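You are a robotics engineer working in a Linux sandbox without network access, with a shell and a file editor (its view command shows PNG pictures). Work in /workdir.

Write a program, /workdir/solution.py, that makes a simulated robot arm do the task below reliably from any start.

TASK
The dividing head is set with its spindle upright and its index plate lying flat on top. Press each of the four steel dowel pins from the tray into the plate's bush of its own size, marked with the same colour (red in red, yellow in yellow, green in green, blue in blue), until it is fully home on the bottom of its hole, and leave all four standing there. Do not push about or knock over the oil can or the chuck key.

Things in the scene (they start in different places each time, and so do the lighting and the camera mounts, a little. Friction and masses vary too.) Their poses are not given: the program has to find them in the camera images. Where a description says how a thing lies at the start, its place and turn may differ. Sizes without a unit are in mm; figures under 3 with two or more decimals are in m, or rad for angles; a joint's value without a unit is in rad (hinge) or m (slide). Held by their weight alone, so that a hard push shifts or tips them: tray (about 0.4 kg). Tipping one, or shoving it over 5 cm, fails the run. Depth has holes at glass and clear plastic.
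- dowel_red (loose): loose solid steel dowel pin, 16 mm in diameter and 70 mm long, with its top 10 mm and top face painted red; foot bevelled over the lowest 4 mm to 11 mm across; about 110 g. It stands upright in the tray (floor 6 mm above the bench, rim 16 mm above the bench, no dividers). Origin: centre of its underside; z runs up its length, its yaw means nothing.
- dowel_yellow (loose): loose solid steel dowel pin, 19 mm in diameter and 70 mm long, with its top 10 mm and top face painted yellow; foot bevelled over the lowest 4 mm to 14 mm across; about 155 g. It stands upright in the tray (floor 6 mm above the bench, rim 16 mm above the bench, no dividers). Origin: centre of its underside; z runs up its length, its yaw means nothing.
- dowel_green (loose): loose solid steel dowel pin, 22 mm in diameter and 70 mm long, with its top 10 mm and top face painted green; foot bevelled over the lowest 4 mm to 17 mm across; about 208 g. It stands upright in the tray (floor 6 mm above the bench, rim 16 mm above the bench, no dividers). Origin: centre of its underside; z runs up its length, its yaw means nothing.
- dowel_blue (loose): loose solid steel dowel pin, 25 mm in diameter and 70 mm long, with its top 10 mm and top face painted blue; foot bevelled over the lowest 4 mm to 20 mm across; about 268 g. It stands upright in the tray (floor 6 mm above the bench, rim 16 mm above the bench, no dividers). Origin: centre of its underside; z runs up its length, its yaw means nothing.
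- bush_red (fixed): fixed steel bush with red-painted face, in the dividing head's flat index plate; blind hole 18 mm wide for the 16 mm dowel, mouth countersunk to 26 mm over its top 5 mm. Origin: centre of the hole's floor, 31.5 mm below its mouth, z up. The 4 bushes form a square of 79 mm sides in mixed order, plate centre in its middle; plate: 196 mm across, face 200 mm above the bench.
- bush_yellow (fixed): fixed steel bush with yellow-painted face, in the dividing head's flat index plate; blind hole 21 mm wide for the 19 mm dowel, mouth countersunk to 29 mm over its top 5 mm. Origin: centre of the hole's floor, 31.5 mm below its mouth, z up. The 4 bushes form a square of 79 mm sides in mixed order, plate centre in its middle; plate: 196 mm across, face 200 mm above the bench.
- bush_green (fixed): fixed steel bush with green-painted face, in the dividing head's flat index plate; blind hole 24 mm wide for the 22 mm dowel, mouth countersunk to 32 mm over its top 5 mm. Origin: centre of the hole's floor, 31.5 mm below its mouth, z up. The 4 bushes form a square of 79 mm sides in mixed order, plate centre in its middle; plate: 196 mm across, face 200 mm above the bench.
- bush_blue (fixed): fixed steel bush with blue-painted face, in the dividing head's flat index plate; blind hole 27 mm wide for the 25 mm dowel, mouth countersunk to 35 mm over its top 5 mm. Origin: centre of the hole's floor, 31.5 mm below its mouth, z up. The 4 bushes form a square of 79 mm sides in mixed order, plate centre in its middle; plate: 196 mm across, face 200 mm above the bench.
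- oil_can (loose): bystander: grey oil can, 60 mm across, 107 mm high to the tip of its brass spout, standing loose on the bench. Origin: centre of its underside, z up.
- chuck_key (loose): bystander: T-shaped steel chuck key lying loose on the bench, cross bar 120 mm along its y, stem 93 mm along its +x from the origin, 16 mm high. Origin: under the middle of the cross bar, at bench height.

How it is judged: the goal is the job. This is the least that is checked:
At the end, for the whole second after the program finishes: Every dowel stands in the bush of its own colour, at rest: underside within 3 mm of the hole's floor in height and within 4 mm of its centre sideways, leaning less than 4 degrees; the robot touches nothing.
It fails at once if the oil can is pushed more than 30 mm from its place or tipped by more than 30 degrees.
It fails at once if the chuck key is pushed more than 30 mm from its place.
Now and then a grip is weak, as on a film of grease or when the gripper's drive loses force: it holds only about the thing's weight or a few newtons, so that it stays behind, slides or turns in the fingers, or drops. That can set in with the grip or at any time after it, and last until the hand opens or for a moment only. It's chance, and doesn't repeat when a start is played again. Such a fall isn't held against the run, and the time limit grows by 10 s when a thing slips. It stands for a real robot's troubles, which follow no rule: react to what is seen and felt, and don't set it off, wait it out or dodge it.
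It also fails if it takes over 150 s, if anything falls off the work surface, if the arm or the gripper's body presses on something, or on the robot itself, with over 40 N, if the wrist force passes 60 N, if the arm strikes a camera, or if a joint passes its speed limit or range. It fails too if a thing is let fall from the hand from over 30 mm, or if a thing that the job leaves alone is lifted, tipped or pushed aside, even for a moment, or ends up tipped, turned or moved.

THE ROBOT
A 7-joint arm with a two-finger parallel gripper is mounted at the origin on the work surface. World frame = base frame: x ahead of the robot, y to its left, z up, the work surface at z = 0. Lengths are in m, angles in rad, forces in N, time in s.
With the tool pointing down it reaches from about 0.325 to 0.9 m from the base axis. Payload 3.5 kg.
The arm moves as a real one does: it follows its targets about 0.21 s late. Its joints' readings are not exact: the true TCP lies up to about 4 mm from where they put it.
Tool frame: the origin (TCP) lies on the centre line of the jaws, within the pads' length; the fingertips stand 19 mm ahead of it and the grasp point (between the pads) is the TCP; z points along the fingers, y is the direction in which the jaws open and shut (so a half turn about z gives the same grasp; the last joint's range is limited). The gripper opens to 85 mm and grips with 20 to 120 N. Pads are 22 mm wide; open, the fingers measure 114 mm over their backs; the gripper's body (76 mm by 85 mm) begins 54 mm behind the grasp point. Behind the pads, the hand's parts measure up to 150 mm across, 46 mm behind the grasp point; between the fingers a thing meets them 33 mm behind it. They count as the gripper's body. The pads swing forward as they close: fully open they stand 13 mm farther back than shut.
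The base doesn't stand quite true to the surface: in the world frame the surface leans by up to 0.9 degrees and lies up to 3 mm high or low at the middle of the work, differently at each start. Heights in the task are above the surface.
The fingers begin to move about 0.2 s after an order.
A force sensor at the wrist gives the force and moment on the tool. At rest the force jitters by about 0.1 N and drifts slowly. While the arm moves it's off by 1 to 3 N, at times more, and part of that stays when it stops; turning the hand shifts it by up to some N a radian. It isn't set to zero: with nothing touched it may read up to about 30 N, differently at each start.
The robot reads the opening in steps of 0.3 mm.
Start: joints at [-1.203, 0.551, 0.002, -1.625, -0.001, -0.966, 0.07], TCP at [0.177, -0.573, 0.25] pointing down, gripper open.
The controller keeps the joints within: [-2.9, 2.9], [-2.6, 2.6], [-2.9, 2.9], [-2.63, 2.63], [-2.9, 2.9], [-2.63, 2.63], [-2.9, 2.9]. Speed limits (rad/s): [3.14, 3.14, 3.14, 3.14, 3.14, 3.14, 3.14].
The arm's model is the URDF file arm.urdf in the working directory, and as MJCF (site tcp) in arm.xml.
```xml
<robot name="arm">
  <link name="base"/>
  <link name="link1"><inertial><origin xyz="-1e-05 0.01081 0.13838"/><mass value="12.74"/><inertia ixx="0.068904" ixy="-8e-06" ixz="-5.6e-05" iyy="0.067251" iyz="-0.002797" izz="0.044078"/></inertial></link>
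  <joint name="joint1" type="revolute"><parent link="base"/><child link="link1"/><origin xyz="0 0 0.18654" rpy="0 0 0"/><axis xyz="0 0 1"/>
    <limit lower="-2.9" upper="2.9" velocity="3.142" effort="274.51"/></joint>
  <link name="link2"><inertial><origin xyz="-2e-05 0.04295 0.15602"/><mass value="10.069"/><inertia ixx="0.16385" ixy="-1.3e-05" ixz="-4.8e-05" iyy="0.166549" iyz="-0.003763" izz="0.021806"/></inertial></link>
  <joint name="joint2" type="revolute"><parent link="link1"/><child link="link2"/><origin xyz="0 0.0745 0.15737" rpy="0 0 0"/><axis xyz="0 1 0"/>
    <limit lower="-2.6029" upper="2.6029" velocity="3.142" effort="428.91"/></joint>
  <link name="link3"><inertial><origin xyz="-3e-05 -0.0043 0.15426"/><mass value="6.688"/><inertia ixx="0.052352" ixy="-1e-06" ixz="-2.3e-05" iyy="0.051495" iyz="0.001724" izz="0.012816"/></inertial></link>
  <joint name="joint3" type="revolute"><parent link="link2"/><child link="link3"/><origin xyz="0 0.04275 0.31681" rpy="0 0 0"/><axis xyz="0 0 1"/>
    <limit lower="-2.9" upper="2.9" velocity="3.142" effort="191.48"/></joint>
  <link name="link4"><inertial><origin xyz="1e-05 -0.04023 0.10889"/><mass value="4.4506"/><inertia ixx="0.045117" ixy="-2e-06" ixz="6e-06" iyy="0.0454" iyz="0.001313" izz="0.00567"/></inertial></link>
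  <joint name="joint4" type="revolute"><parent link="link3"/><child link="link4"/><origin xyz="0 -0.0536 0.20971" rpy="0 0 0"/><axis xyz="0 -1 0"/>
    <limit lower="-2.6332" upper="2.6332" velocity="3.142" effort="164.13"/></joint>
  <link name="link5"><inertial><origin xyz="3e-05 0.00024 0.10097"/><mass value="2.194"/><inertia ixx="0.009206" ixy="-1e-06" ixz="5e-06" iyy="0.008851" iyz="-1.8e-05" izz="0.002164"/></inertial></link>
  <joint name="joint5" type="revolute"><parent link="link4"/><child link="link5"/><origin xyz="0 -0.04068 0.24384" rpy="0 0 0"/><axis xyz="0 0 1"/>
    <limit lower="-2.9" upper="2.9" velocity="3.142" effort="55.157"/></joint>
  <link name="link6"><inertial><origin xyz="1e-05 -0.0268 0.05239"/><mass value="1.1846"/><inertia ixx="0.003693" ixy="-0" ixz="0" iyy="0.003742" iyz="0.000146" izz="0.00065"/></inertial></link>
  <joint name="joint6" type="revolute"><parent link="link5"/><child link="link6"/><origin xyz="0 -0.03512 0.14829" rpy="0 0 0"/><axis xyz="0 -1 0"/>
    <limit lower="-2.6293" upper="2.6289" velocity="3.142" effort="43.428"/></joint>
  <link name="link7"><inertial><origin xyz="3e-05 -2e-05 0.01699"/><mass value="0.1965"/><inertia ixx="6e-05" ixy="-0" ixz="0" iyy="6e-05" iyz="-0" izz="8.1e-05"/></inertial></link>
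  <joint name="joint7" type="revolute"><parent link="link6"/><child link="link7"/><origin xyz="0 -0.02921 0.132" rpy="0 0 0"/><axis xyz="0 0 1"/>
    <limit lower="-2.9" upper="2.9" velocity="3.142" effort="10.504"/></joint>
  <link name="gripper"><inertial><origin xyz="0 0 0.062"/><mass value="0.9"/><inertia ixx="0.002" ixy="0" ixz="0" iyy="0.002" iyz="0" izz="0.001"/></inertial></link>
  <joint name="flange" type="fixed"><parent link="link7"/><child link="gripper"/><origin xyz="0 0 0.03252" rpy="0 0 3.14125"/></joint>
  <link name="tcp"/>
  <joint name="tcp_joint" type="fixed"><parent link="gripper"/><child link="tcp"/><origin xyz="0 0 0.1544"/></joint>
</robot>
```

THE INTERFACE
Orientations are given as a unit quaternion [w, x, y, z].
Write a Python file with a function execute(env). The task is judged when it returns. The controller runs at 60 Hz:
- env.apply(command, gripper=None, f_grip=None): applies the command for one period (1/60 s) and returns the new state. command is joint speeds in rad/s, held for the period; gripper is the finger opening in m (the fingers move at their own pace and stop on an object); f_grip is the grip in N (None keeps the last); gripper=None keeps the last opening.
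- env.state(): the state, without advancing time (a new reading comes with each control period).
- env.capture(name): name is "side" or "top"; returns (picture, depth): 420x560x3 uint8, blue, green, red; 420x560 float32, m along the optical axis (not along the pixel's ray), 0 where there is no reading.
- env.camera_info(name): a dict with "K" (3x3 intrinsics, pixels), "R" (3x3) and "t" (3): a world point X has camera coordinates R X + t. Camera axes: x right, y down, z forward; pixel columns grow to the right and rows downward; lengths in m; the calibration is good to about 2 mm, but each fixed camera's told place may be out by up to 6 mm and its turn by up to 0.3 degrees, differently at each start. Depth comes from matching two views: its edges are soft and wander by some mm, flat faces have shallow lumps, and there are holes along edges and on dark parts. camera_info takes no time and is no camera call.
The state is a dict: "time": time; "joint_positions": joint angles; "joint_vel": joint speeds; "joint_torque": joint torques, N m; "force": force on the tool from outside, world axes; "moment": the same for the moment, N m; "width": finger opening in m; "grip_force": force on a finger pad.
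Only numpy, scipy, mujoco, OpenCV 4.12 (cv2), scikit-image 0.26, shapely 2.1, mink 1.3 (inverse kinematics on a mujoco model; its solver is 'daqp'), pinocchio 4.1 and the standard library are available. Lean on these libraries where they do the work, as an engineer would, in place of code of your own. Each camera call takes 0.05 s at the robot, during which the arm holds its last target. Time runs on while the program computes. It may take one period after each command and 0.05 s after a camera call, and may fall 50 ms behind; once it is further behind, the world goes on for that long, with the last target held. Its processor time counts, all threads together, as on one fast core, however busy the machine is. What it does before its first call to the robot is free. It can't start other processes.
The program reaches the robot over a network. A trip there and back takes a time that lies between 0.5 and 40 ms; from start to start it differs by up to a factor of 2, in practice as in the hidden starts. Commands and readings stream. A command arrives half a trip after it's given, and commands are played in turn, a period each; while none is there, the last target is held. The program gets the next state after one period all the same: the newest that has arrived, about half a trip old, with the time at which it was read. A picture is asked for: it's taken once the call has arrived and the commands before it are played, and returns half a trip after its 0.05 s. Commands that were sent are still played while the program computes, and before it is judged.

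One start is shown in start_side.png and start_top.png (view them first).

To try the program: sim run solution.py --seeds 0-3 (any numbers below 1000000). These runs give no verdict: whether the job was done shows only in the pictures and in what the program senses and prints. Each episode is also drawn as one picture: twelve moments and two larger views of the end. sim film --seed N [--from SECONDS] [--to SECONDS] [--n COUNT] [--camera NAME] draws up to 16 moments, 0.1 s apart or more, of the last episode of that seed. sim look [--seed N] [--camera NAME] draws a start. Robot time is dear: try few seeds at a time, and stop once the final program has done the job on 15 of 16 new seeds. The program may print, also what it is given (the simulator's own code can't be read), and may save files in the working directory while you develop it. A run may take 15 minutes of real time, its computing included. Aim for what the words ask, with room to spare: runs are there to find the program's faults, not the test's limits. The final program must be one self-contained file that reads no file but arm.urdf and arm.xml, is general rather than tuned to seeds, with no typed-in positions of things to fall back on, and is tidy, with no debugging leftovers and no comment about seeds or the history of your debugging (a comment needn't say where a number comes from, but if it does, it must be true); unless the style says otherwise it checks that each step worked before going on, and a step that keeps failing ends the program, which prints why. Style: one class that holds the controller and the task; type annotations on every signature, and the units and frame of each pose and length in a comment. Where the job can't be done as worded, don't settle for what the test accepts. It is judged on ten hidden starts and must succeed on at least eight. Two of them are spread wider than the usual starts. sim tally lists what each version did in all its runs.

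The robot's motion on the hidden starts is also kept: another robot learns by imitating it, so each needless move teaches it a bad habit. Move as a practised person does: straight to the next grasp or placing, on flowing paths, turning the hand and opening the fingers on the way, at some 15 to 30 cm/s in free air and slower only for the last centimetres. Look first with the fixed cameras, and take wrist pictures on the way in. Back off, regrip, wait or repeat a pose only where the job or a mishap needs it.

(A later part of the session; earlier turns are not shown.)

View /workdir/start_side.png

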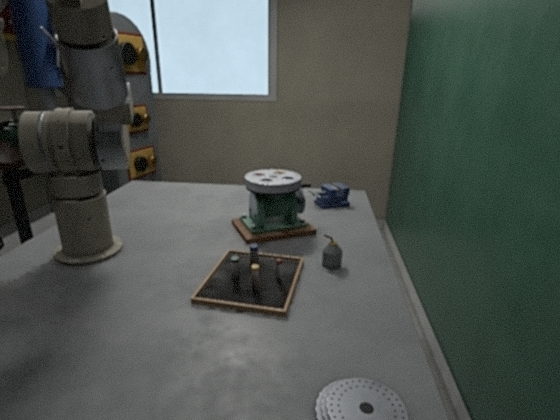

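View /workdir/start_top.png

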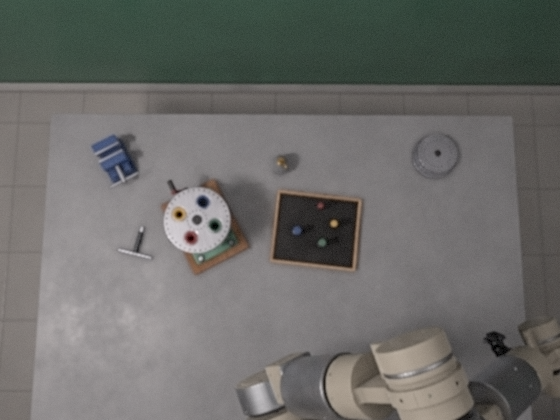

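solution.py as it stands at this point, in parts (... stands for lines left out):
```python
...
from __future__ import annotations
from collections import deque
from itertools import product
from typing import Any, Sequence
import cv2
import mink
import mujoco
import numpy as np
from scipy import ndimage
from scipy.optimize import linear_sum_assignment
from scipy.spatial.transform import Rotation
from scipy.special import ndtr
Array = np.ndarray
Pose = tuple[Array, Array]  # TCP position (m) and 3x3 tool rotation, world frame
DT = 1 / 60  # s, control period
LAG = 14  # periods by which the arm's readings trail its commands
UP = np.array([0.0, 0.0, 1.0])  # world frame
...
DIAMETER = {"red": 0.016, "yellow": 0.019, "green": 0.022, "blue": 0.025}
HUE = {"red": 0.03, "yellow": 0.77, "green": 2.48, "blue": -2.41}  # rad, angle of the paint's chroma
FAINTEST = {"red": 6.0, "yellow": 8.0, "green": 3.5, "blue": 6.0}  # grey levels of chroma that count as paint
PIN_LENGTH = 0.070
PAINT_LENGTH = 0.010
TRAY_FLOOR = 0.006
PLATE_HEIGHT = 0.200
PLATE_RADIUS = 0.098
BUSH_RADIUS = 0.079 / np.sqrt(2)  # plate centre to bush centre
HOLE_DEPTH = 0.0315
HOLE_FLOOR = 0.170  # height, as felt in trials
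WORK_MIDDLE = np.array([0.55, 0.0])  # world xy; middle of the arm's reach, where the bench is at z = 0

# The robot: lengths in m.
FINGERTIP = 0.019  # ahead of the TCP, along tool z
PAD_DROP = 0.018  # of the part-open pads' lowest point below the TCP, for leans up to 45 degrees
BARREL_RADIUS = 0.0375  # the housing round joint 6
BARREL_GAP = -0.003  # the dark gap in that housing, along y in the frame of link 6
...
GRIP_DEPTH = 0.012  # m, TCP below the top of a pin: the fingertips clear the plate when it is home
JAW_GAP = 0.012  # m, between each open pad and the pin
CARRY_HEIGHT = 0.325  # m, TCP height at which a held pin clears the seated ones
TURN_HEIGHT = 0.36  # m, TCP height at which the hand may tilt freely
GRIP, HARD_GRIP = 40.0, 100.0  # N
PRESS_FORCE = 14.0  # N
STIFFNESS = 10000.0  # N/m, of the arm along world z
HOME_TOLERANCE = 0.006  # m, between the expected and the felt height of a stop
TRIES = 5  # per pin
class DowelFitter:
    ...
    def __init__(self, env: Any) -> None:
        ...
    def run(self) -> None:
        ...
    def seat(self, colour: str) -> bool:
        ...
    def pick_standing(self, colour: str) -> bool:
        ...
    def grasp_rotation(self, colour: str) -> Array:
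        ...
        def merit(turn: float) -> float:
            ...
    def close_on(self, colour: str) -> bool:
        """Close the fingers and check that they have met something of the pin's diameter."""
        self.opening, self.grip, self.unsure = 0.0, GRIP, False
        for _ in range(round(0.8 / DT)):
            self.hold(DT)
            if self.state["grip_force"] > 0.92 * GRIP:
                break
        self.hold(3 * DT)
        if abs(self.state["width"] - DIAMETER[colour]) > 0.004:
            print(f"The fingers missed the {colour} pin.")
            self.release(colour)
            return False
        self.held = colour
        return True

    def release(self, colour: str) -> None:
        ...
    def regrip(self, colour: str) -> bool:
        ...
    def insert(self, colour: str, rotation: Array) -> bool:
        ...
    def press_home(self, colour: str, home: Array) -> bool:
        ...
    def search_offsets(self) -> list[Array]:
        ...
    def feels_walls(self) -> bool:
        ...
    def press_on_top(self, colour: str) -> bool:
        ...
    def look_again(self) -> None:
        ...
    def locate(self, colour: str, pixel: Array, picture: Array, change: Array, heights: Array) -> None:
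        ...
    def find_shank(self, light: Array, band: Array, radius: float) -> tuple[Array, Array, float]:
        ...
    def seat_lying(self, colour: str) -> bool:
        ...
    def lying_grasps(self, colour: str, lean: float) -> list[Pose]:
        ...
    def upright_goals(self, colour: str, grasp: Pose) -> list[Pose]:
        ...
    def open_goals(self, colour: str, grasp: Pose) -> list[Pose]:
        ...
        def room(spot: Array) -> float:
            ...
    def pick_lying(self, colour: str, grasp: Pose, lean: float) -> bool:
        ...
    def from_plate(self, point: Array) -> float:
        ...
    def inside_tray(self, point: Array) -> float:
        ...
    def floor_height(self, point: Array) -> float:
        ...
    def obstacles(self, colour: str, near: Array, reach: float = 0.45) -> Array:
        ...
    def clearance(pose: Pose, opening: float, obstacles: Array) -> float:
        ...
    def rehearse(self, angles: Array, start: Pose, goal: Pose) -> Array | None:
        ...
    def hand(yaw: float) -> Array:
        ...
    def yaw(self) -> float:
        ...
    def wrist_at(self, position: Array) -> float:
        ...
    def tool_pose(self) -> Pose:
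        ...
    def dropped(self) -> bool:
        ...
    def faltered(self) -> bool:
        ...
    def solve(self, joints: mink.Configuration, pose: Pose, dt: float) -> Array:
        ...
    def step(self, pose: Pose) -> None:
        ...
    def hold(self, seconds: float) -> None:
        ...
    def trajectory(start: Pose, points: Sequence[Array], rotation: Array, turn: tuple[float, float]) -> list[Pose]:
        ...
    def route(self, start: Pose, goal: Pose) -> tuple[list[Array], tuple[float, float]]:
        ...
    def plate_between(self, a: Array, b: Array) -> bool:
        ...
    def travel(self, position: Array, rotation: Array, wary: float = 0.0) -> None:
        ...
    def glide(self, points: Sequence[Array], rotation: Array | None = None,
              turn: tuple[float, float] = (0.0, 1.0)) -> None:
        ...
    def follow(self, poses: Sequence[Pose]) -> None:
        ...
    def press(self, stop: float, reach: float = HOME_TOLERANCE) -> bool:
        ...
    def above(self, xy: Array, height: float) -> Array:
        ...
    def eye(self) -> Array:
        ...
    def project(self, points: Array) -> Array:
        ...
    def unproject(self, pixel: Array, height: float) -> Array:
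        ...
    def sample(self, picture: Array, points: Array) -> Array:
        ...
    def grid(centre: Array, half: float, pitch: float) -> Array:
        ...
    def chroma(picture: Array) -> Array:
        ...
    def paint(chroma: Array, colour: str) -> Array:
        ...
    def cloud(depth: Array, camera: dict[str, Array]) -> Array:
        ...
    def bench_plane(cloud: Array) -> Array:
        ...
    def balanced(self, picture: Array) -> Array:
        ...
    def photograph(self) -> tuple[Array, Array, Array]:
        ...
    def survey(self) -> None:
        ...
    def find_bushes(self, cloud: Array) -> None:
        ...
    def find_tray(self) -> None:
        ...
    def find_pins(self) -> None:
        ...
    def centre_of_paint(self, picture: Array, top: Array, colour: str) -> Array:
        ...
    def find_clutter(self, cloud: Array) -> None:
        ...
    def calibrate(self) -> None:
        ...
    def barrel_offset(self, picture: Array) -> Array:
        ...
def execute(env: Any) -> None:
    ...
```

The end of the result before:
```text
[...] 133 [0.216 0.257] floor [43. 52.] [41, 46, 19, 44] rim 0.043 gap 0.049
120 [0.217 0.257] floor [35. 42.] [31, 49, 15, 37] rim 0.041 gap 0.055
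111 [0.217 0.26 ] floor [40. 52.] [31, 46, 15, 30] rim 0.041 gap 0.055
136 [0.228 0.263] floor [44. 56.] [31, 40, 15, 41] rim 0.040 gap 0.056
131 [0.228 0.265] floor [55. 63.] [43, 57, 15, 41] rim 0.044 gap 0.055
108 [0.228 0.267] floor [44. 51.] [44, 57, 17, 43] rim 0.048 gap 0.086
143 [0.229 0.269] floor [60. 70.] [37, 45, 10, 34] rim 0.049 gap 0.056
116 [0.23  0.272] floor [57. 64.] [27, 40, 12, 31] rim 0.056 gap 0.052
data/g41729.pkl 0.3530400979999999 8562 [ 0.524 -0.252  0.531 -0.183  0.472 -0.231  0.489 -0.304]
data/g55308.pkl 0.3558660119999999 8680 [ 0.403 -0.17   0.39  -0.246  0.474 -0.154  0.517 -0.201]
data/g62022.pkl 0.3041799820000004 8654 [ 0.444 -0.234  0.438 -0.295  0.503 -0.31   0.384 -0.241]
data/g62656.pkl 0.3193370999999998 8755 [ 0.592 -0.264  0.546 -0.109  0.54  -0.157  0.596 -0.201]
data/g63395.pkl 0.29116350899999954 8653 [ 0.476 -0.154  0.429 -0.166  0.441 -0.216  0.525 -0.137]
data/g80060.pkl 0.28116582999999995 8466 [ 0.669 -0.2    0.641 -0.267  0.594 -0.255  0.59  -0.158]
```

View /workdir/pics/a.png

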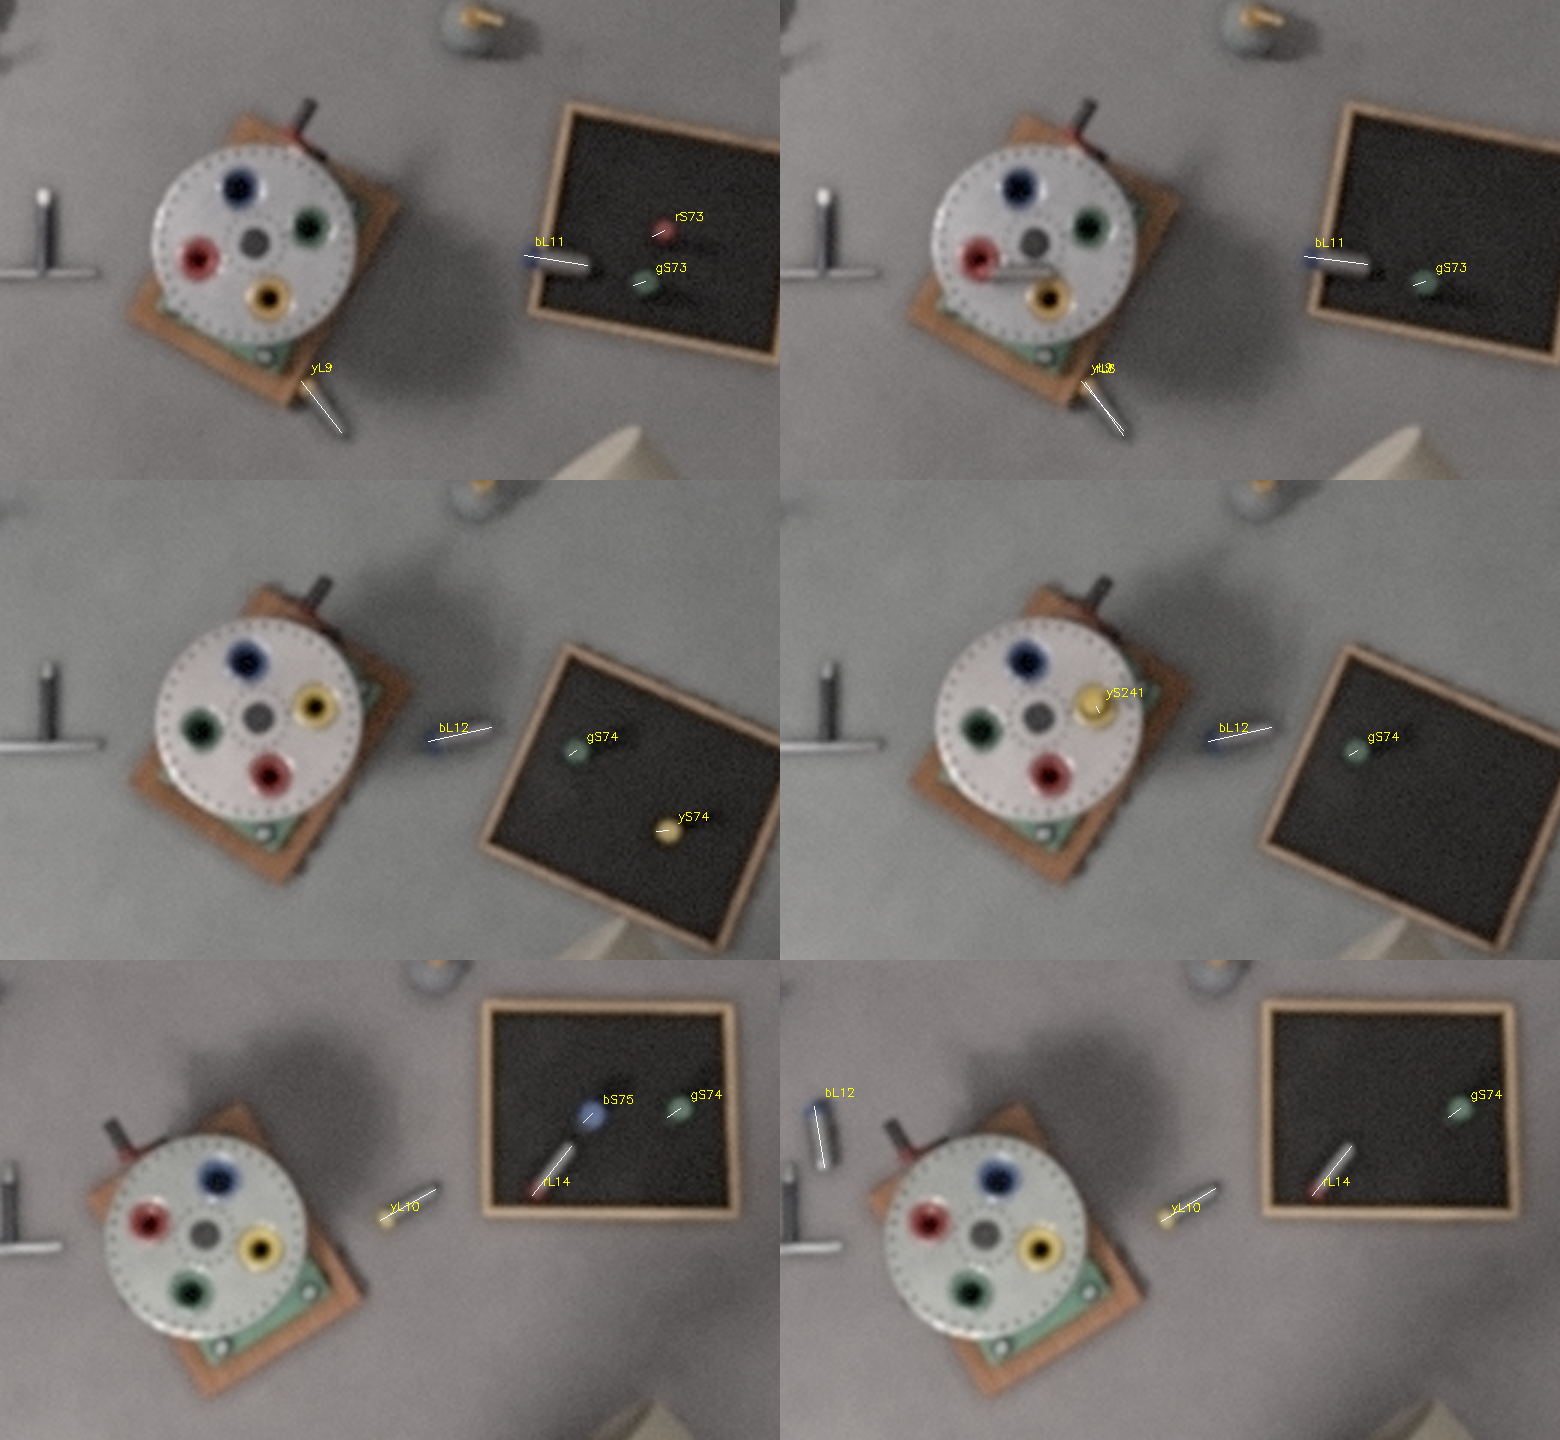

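```bash
cd /workdir; python - <<'E'
s=open('solution.py').read()
a='''        if abs(self.state["width"] - DIAMETER[colour]) > 0.004:'''
assert a in s
s=s.replace(a,'''        if not -0.003 < self.state["width"] - DIAMETER[colour] < 0.001:  # the pads give a little''')
open('solution.py','w').write(s)
E
python t6.py | wc -l; awk 'length>120' solution.py; sed -n 55,330p solution.py
```

View /workdir/pics/a.png

```text
48
CARRY_HEIGHT = 0.325  # m, TCP height at which a held pin clears the seated ones
TURN_HEIGHT = 0.36  # m, TCP height at which the hand may tilt freely
GRIP, HARD_GRIP = 40.0, 100.0  # N
PRESS_FORCE = 14.0  # N
STIFFNESS = 10000.0  # N/m, of the arm along world z
HOME_TOLERANCE = 0.006  # m, between the expected and the felt height of a stop
TRIES = 5  # per pin


class DowelFitter:
    """The arm's controller and the task."""

    def __init__(self, env: Any) -> None:
        self.model = mujoco.MjModel.from_xml_path("arm.xml")
        self.target = mink.Configuration(self.model)  # the commanded joints
        self.actual = mink.Configuration(self.model)  # the measured joints
        self.tool_task = mink.FrameTask("tcp", "site", position_cost=1.0, orientation_cost=0.3)
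        self.elbow_task = mink.PostureTask(self.model, cost=[0, 0, 0.01, 0, 0, 0, 0], gain=0.05)
        self.elbow_task.set_target(np.zeros(7))
        self.limits = [mink.ConfigurationLimit(self.model, min_distance_from_limits=0.05),
                       mink.VelocityLimit(self.model, {f"joint{i}": 2.0 for i in range(1, 8)})]

        self.env = env
        self.camera = {key: np.array(value) for key, value in env.camera_info("top").items()}
        self.state = env.state()
        self.target.update(self.state["joint_positions"])
        self.position, self.rotation = self.tool_pose()  # the commanded TCP pose
        self.lookout = self.position.copy()  # TCP position at which the arm hides none of the work
        self.opening, self.grip = 0.085, GRIP  # m, N

        self.calibrated = False
        self.felt = 0  # how many holes have been felt with a sound grip
        self.held: str | None = None  # colour of the pin in the hand
        self.foot = np.zeros(3)  # m, tool frame: centre of the held pin's underside
        self.unsure = False  # the held pin may not sit where self.foot says
        self.stood_at: Array | None = None  # m, world: TCP position at which an upright pin was gripped
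        self.dragged = 0.0  # m, how far the last press went on against a load
        self.load = np.zeros(6)  # N and N m, world axes: contact wrench at the end of the last press
        self.slope = np.zeros(2)  # the bench's dz/dx and dz/dy
        self.plate = np.zeros(2)  # m, world xy of the plate's centre
        self.tray = np.zeros((0, 2))  # m, world xy of the corners of the tray's floor
        self.bushes: dict[str, Array] = {}  # m, world: centre of each hole's floor
        self.pins: dict[str, Array] = {}  # m, world: centre of each pin's top face
        self.axes: dict[str, Array] = {}  # world: unit vector from each pin's foot to its top
        self.waiting: list[str] = []  # colours not yet home
        self.clutter = np.zeros((0, 3))  # m, world: points in the things that stand on the bench
        self.backdrop = np.zeros((0, 0, 3), np.float32)  # the first top picture
        self.empty = self.backdrop  # the same with the pins painted out

    # ------------------------------------------------------------------ the task

    def run(self) -> None:
        """Seat the pins, the farthest bush first so that none is carried over another needlessly."""
        self.survey()
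        start = np.mean(list(self.pins.values()), axis=0)
        self.waiting = sorted(DIAMETER, key=lambda c: -np.linalg.norm(self.bushes[c] - start))
        for colour in list(self.waiting):
            for _ in range(TRIES):
                if self.seat(colour):
                    break
                self.look_again()
            else:
                raise RuntimeError(f"the {colour} pin is not home after {TRIES} tries")
            self.waiting.remove(colour)
        self.glide([self.position + 0.07 * UP])
        self.hold(0.3)
        print("All four pins are home.")

    def seat(self, colour: str) -> bool:
        """One try at bringing a pin home from wherever it was last seen."""
        if colour not in self.pins:
            raise RuntimeError(f"the {colour} pin has fallen out of sight")
        if self.axes[colour][2] < 0.5:
            return self.seat_lying(colour)
        if np.linalg.norm(self.pins[colour] - PIN_LENGTH * UP - self.bushes[colour]) < 0.01:
            return self.press_on_top(colour)
        return self.pick_standing(colour) and self.insert(colour, self.rotation)

    def pick_standing(self, colour: str) -> bool:
        """Grip an upright pin from above."""
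        rotation = self.grasp_rotation(colour)
        self.opening = DIAMETER[colour] + 2 * JAW_GAP
        if self.calibrated:
            self.travel(self.pins[colour] - GRIP_DEPTH * UP, rotation)
        else:
            self.glide([self.pins[colour] + 0.10 * UP, self.pins[colour] + 0.045 * UP], rotation, (0.0, 0.85))
            self.calibrate()
            self.glide([self.pins[colour] + 0.03 * UP, self.pins[colour] - GRIP_DEPTH * UP])
        self.hold(0.1)
        self.foot, self.stood_at = np.array([0.0, 0.0, PIN_LENGTH - GRIP_DEPTH]), self.position.copy()
        return self.close_on(colour)

    def grasp_rotation(self, colour: str) -> Array:
        """The least turn of the downward hand that keeps the open fingers well clear of the neighbours."""
        grasp = self.pins[colour] - GRIP_DEPTH * UP
        obstacles = self.obstacles(colour, grasp, 0.12)
        yaw, wrist = self.yaw(), self.wrist_at(grasp)

        def merit(turn: float) -> float:
            room = self.clearance((grasp, self.hand(yaw + turn)), DIAMETER[colour] + 2 * JAW_GAP, obstacles)
            return min(room, 0.016) - 0.002 * abs(turn)

        turns = [turn for turn in np.radians(np.arange(-180, 181, 5)) if abs(wrist - turn) < 1.9]
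        return self.hand(yaw + max(turns, key=merit))

    def close_on(self, colour: str) -> bool:
        """Close the fingers and check that they have met something of the pin's diameter."""
        self.opening, self.grip, self.unsure = 0.0, GRIP, False
        for _ in range(round(0.8 / DT)):
            self.hold(DT)
            if self.state["grip_force"] > 0.92 * GRIP:
                break
        self.hold(3 * DT)
        if not -0.003 < self.state["width"] - DIAMETER[colour] < 0.001:  # the pads give a little
            print(f"The fingers missed the {colour} pin.")
            self.release(colour)
            return False
        self.held = colour
        return True

    def release(self, colour: str) -> None:
        """Open the fingers; they are clear of the pin by the time the arm answers its next command."""
        self.held, self.opening = None, DIAMETER[colour] + 2 * JAW_GAP
        self.hold(0.2)

    def regrip(self, colour: str) -> bool:
        """Stand a weakly held pin back where it has just been lifted from, and grip it anew."""
        place, self.stood_at = self.stood_at, None
        if self.position[2] > place[2] + 0.025:
            self.glide([place + 0.025 * UP])
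        self.press(place[2], reach=0.0005)
        if self.dropped():
            print(f"The {colour} pin slipped out of the fingers.")
            return False
        self.release(colour)
        self.glide([place])
        self.stood_at = place
        return self.close_on(colour)

    def insert(self, colour: str, rotation: Array) -> bool:
        """Carry the held pin to its bush, the hand turned to `rotation`, and press it home."""
        home = self.bushes[colour] - rotation @ self.foot  # TCP position with the pin home
        for _ in range(TRIES):
            self.travel(home + (HOLE_DEPTH + 0.009) * UP, rotation, wary=0.02)
            if not self.faltered():
                break
            if not self.regrip(colour):
                return False
        else:
            raise RuntimeError(f"the grip on the {colour} pin stays weak")
        self.stood_at = None
        return self.press_home(colour, home)

    def press_home(self, colour: str, home: Array) -> bool:
        """Press the held pin down to the TCP position `home`, feeling for the hole if it stops short."""
        entry = self.position.copy()
        offsets: list[Array] | None = None  # m, world: where else to feel for the hole
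        while not self.dropped():
            firm = self.press(home[2])
            short = self.position[2] - home[2]
            if self.dropped():
                break
            self.unsure |= self.dragged > 0.004
            if firm and short < HOME_TOLERANCE and self.dragged < 0.012:
                if not self.unsure:  # what was felt here corrects all four bushes
                    self.felt += 1
                    for bush in self.bushes.values():
                        bush += (self.position - home) / min(self.felt, 2)
                self.release(colour)
                return True
            if (self.unsure or short < HOLE_DEPTH - 0.004) and self.feels_walls():
                self.release(colour)
                return self.press_on_top(colour)
            if offsets is None:
                offsets = self.search_offsets()
            if not offsets:
                self.glide([entry])
                raise RuntimeError(f"the {colour} pin does not find its hole")
            print(f"The {colour} pin stopped {short * 1000:.0f} mm short; feeling for the hole.")
            lift = max(self.position[2] + 0.008, home[2] + HOLE_DEPTH + 0.008)
            self.glide([np.r_[self.position[:2], lift], np.r_[(entry + offsets.pop(0))[:2], lift]])
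        print(f"The {colour} pin slipped out of the fingers.")
        return False

    def search_offsets(self) -> list[Array]:
        """Two rings of offsets (m, world), starting opposite the edge on which the pin's foot landed."""
        force, moment = self.load[:3], self.load[3:]
        lever = self.rotation @ (self.foot + [0, 0, 0.19])  # m, from the force sensor to the foot
        edge = np.cross(UP, moment - np.cross(lever, force))
        angle = np.arctan2(-edge[1], -edge[0])
        return [radius * np.array([np.cos(angle + turn), np.sin(angle + turn), 0.0])
                for radius, turn in product((0.008, 0.016), np.radians([0, 60, -60, 120, -120, 180]))]

    def feels_walls(self) -> bool:
        """Whether the held pin is inside a hole: it then resists a nudge to either side."""
        centre, jaw = self.position + 0.002 * UP, self.rotation[:, 1]
        pushes = []
        for offset in (0.0, 0.004, -0.004):
            self.glide([centre + offset * jaw])
            self.hold(0.3)
            pushes.append(self.state["force"] @ jaw)
        self.glide([centre])
        return bool(min(pushes[0] - pushes[1], pushes[2] - pushes[0]) > 1.5)

    def press_on_top(self, colour: str) -> bool:
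        """Press a pin that stands in its bush with the closed fingertips, and feel whether it is home."""
        home = self.bushes[colour] + (PIN_LENGTH + FINGERTIP) * UP
        self.travel(home + (HOLE_DEPTH + 0.006) * UP, self.hand(self.yaw()))
        self.opening, self.grip = 0.0, GRIP
        self.hold(0.4)
        seated = self.press(home[2], reach=0.012) and self.position[2] - home[2] < 0.012
        if not seated:
            print(f"The top of the {colour} pin is not where it should be.")
        return seated

    # ------------------------------------------------------------------ fallen pins

    def look_again(self) -> None:
        """Take the arm out of the picture and find the pins that are not home yet."""
        self.held = None
        self.travel(self.lookout, self.hand(self.yaw() + np.clip(self.wrist_at(self.lookout), -2.5, 2.5)))
        self.hold(0.3)
        picture, cloud, _ = self.photograph()
        heights = cloud[..., 2]
        change = picture - self.empty
        change -= cv2.medianBlur(np.uint8(np.clip(change + 128, 0, 255)), 31) - 128.0  # without shadows
        bench = ~ndimage.maximum_filter(np.abs(np.nan_to_num(heights) - 0.1) > 0.22, 9)
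        tint, new_tint = (ndimage.gaussian_filter(self.chroma(image), 1) for image in (picture, change))
        for colour in self.waiting:
            score = np.minimum(self.paint(tint, colour), 1.5 * self.paint(new_tint, colour)) * bench
            self.pins.pop(colour, None)
            if score.max() > FAINTEST[colour]:
                row, column = np.unravel_index(score.argmax(), score.shape)
                self.locate(colour, np.array([column, row]), picture, change, heights)

    def locate(self, colour: str, pixel: Array, picture: Array, change: Array, heights: Array) -> None:
        """Work out how the pin whose paint shows at `pixel` (column, row) stands or lies."""
        radius = DIAMETER[colour] / 2
        support = PLATE_HEIGHT
        if self.from_plate(self.unproject(pixel, PLATE_HEIGHT + radius)) > PLATE_RADIUS:
            support = self.floor_height(self.unproject(pixel, radius))
        column, row = pixel
        rise = np.nanpercentile(heights[row - 3:row + 4, column - 3:column + 4], 85) - support
        band = self.unproject(pixel, support + radius)
        centre, axis, shine = self.find_shank(change.mean(axis=2), band, radius)
        seated = self.unproject(pixel, HOLE_FLOOR + PIN_LENGTH)
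        in_bush = min(np.linalg.norm((seated - bush)[:2]) for bush in self.bushes.values()) < 0.009
        if in_bush and rise < 0.055 and shine < 8:
            self.pins[colour], self.axes[colour] = seated, UP
        elif rise > 3.2 * radius or (shine < 8 and rise > 2.4 * radius):  # depth rounds off thin pins
            top = self.unproject(pixel, support + PIN_LENGTH)
            self.pins[colour], self.axes[colour] = self.centre_of_paint(picture, top, colour), UP
        else:
            self.pins[colour], self.axes[colour] = centre + axis * PAINT_LENGTH / 2, axis

    def find_shank(self, light: Array, band: Array, radius: float) -> tuple[Array, Array, float]:
        """Follow a lying pin from its painted band (m, world) by the shine between its two dark edges.

        Returns the band's centre, the pin's axis, and the strength of the shine in grey levels.
        """
        headings = np.radians(np.arange(0, 360, 2))
        axes = np.c_[np.cos(headings), np.sin(headings), np.zeros(len(headings))]
        sides = np.cross(UP, axes)
        line = band - np.arange(0.012, 0.058, 0.003)[:, None, None] * axes
        offsets = np.linspace(-0.003, 0.003, 5)
        shine = []
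        for offset in offsets:
            strips = [self.sample(light, line + (offset + k * radius) * sides) for k in (-0.9, -0.3, 0.3, 0.9)]
            ridge = (strips[1] + strips[2]) / 2 - np.maximum(strips[0], strips[3])
            shine.append((ridge.mean(axis=0) + np.percentile(ridge, 25, axis=0)) / 2)
        i, j = np.unravel_index(np.argmax(shine), np.shape(shine))
        return band + offsets[i] * sides[j], axes[j], float(shine[i][j])

    def seat_lying(self, colour: str) -> bool:
        """Grip a fallen pin with the hand leaning 45 degrees, so that it can be turned upright.
```

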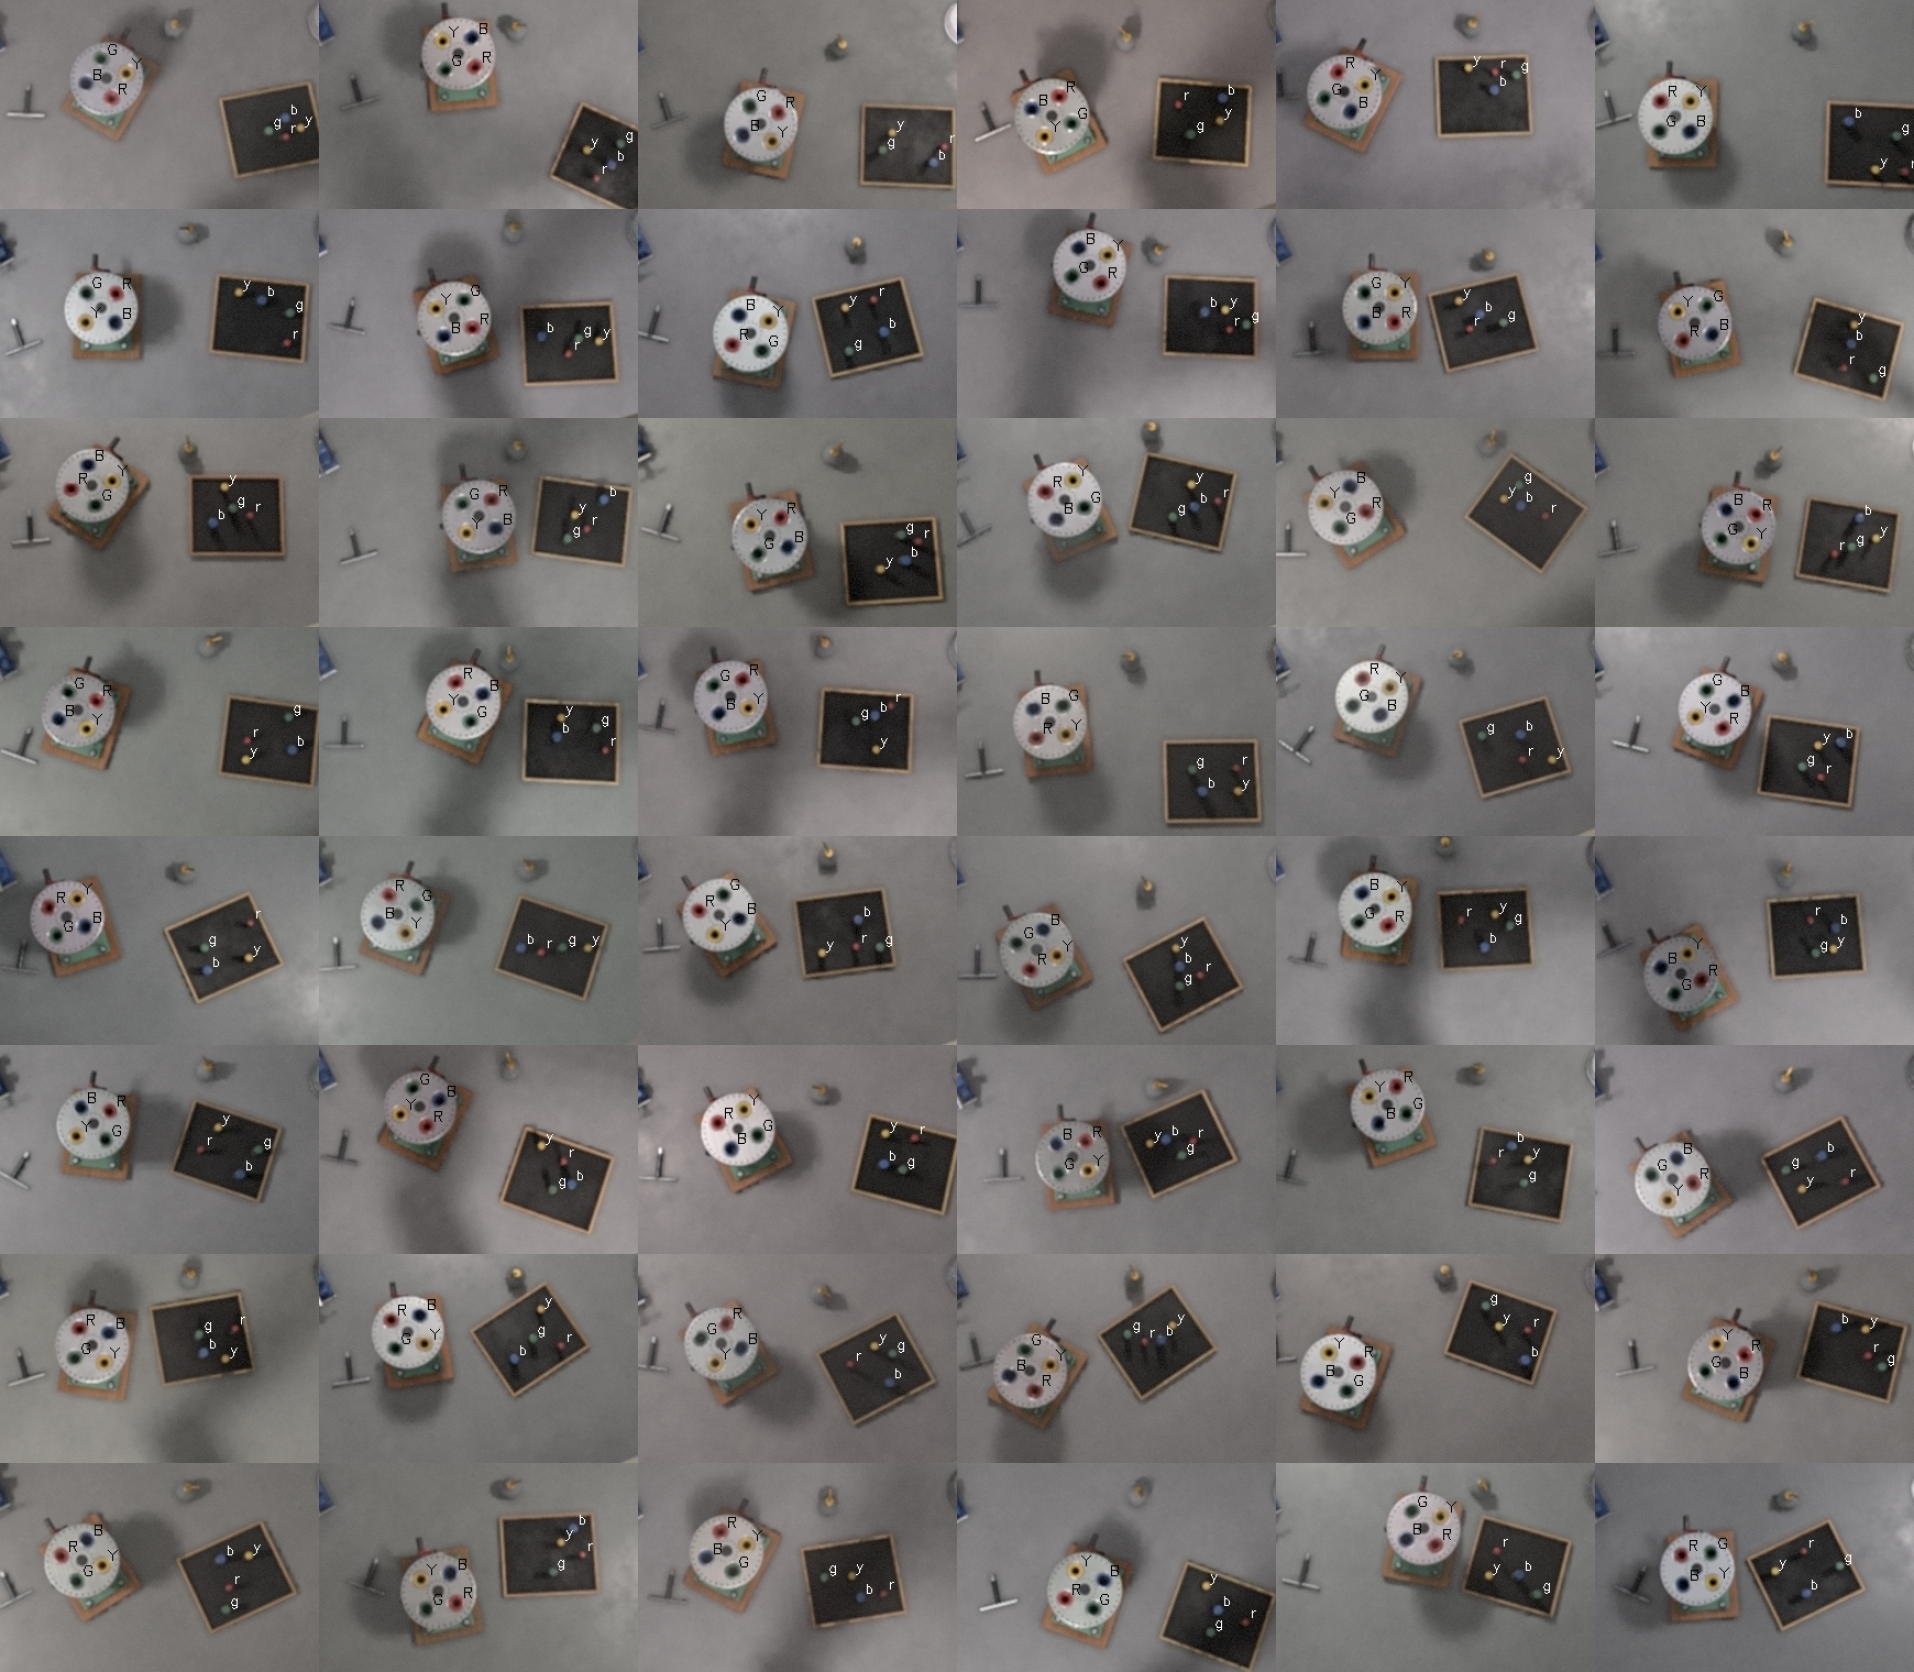

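```bash
cd /workdir; python - <<'E'
s=open('solution.py').read()
def rep(a,b):
    global s
    assert s.count(a)==1,a
    s=s.replace(a,b)
rep('''        for colour in list(self.waiting):
''','''        while self.waiting:
            colour = self.next_colour()
''')
rep('''    def seat(self''','''    def next_colour(self) -> str:
        """The first waiting pin, unless its neighbours hem it in; fallen pins come last."""
        room = {}
        for colour in self.waiting:
            standing = colour in self.pins and self.axes[colour][2] > 0.5
            room[colour] = self.best_grasp(colour)[1] if standing else -1.0
            if room[colour] > 0.010:
                break
        return max(room, key=room.get)

    def seat(self''')
rep("rotation = self.grasp_rotation(colour)","rotation, _ = self.best_grasp(colour)")
i=s.index("    def grasp_rotation");j=s.index("    def close_on")
s=s[:i]+'''    def best_grasp(self, colour: str) -> tuple[Array, float]:
        """The downward tool rotation that clears the pin's neighbours with the least turn, and its room (m)."""
        grasp = self.pins[colour] - GRIP_DEPTH * UP
        obstacles = self.obstacles(colour, grasp, 0.12)
        yaw, wrist = self.yaw(), self.wrist_at(grasp)
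        room = {turn: self.clearance((grasp, self.hand(yaw + turn)), DIAMETER[colour] + 2 * JAW_GAP, obstacles)
                for turn in np.radians(np.arange(-180, 181, 6)) if abs(wrist - turn) < 1.9}
        turn = max(room, key=lambda turn: min(room[turn], 0.016) - 0.002 * abs(turn))
        return self.hand(yaw + turn), room[turn]

'''+s[j:]
rep('''        if self.position[2] > place[2] + 0.025:
            self.glide([place + 0.025 * UP])''','''        if self.position[2] > place[2] + 0.035:
            self.glide([place + 0.035 * UP])''')
rep('''            if self.dropped():
                for fade''','''            if self.dropped():
                stride[2] = max(stride[2], 0.0)  # the pin may be standing underneath
                for fade''')
rep("farthest bush first so that none is carried over another needlessly","farthest bush first so that the seated ones are seldom in the way")
rep("HOLE_FLOOR = 0.170  # height, as felt in trials","HOLE_FLOOR = 0.170  # nominal height; corrected by touch")
open('solution.py','w').write(s)
s=open('devtail.py').read()
i=s.index("    def grasp_rotation");j=s.index("    def look_again")
open('devtail.py','w').write(s[:i]+s[j:])
E
cat > faults2.py <<'E'

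class F(Dev):
    done=set();n=0
    def calibrate(s):
        super().calibrate();a=np.random.uniform(0,6.28);print('  BIAS',np.array([np.cos(a),np.sin(a)])*11)
        for b in s.bushes.values():b[:2]+=.011*np.array([np.cos(a),np.sin(a)])
    def step(s,pose):
        s.n=s.n+1 if s.held else 0
        k=4-len(s.waiting)
        if s.held and k not in s.done:
            if k==1 and s.n==26: s.unsure=True;s.grip=HARD_GRIP;s.done.add(k);print('  FAKE WEAK')
            if k==2 and np.linalg.norm((s.position-s.bushes[s.held])[:2])<.002: s.opening=DIAMETER[s.held]+.004;s.done.add(k);s.cut=12;print('  DROP',s.held)
        if getattr(s,'cut',0):
            s.cut-=1
            if not s.cut:s.opening=0
        super().step(pose)
K=F
E
cat solution.py devtail.py faults2.py > dev.py; sim run dev.py --seeds 109-110
```

```text
seed 109: ran (61.6 s, 0.1 s of it while the program computed)
  peaks (forces smoothed over 0.04 s; joint_speed as a share of its limit): {'wrist_N': 14.09, 'joint_speed': 0.32}
  printed:
      barrel [ -2.99 -10.39   0.  ]
      BIAS [-0.25 11.  ]
      press blue t 8.0 +1.7 True xy [-1.93  0.07] short 30.8 yaw -2.84 [-0.31  0.26 12.51]
    The blue pin stopped 31 mm short; feeling for the hole.
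      press blue t 10.1 +1.6 True xy [-1.93 -0.07] short 30.1 yaw -2.84 [-0.81  0.05 13.17]
    The blue pin stopped 30 mm short; feeling for the hole.
      press blue t 12.1 +3.7 True xy [-2.76 -5.61] short -2.0 yaw -2.84 [-1.63  0.91 12.25]
      FAKE WEAK
      press green t 20.3 +2.1 False xy [0.03 0.  ] short -0.6 yaw -2.84 [ 0.13 -0.26 -0.07]
      press green t 26.6 +2.9 True xy [-0.31  0.32] short 1.0 yaw -2.84 [-3.6   0.48 13.21]
    The grip on the yellow pin is weak.
      press yellow t 33.6 +0.8 False xy [-0.04  0.02] short -0.5 yaw -2.11 [0.56 0.   0.04]
      DROP yellow
    The grip on the yellow pin is weak.
    The yellow pin slipped out of the fingers.
      look 42.6 {'yellow': (array([675.87,  56.9 , 240.02]), array([0., 0., 1.])), 'red': (array([ 501.56, -304.1 ,   80.37]), array([0., 0., 1.]))}
      press None t 47.0 +2.7 True xy [0. 0.] short 1.2 yaw -2.78 [-0.85 -0.03 12.66]
      press red t 56.0 +2.8 True xy [-0.  0.] short 0.5 yaw -2.78 [-2.86  0.62 13.8 ]
    All four pins are home.
      id 22564
seed 110: ran (67.47 s, 0.14 s of it while the program computed)
  peaks (forces smoothed over 0.04 s; joint_speed as a share of its limit): {'wrist_N': 16.14, 'joint_speed': 0.23}
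  printed:
      barrel [-9.36 -0.29  0.  ]
      BIAS [10.56 -3.08]
      press green t 8.1 +1.7 True xy [-1.39 -0.15] short 31.7 yaw -2.84 [-0.12 -0.06 13.46]
    The green pin stopped 32 mm short; feeling for the hole.
      press green t 10.2 +1.6 True xy [-1.73  0.07] short 31.9 yaw -2.84 [-0.55  0.86 13.91]
    The green pin stopped 32 mm short; feeling for the hole.
      press green t 12.2 +1.7 True xy [-1.76 -0.27] short 31.8 yaw -2.84 [-0.19 -0.27 13.09]
    The green pin stopped 32 mm short; feeling for the hole.
      press green t 14.3 +1.7 True xy [-2.2  0.4] short 31.8 yaw -2.84 [-0.56  0.92 13.18]
    The green pin stopped 32 mm short; feeling for the hole.
      press green t 16.5 +1.7 True xy [-1.79 -0.68] short 31.6 yaw -2.84 [-0.59 -0.15 13.14]
    The green pin stopped 32 mm short; feeling for the hole.
      press green t 18.6 +1.6 True xy [-2.2   0.84] short 31.5 yaw -2.84 [-0.41  0.49 13.43]
    The green pin stopped 31 mm short; feeling for the hole.
      press green t 20.7 +3.0 True xy [-4.2   0.29] short -0.4 yaw -2.84 [-2.83  0.34 13.64]
      FAKE WEAK
      press blue t 27.6 +2.1 False xy [0.02 0.02] short -0.6 yaw -2.84 [-0.46  0.44  0.23]
      press blue t 33.2 +2.9 True xy [-0.03 -0.  ] short -0.7 yaw -2.84 [-3.2  -0.75 14.59]
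      DROP yellow
    The grip on the yellow pin is weak.
    The yellow pin slipped out of the fingers.
      look 46.6 {'yellow': (array([587.55, 160.94, 240.65]), array([0., 0., 1.])), 'red': (array([507.24, -44.43,  75.41]), array([0., 0., 1.]))}
      press None t 51.1 +2.9 True xy [0. 0.] short -1.1 yaw -2.77 [-0.79  0.24 12.22]
    The grip on the red pin is weak.
      press red t 57.0 +0.2 False xy [0. 0.] short -0.6 yaw -2.77 [-0.07 -0.14 -1.  ]
    The grip on the red pin is weak.
      press red t 58.3 +0.2 False xy [0. 0.] short -0.5 yaw -2.77 [ 0.08  0.   -0.26]
      press red t 61.7 +2.9 True xy [0.06 0.14] short -0.4 yaw -2.77 [-2.67  0.24 14.53]
    All four pins are home.
      id 78146
seed 109 drawn, picture: /workdir/pics/film_26_109.png
seed 110 drawn, picture: /workdir/pics/film_26_110.png
2 run
```

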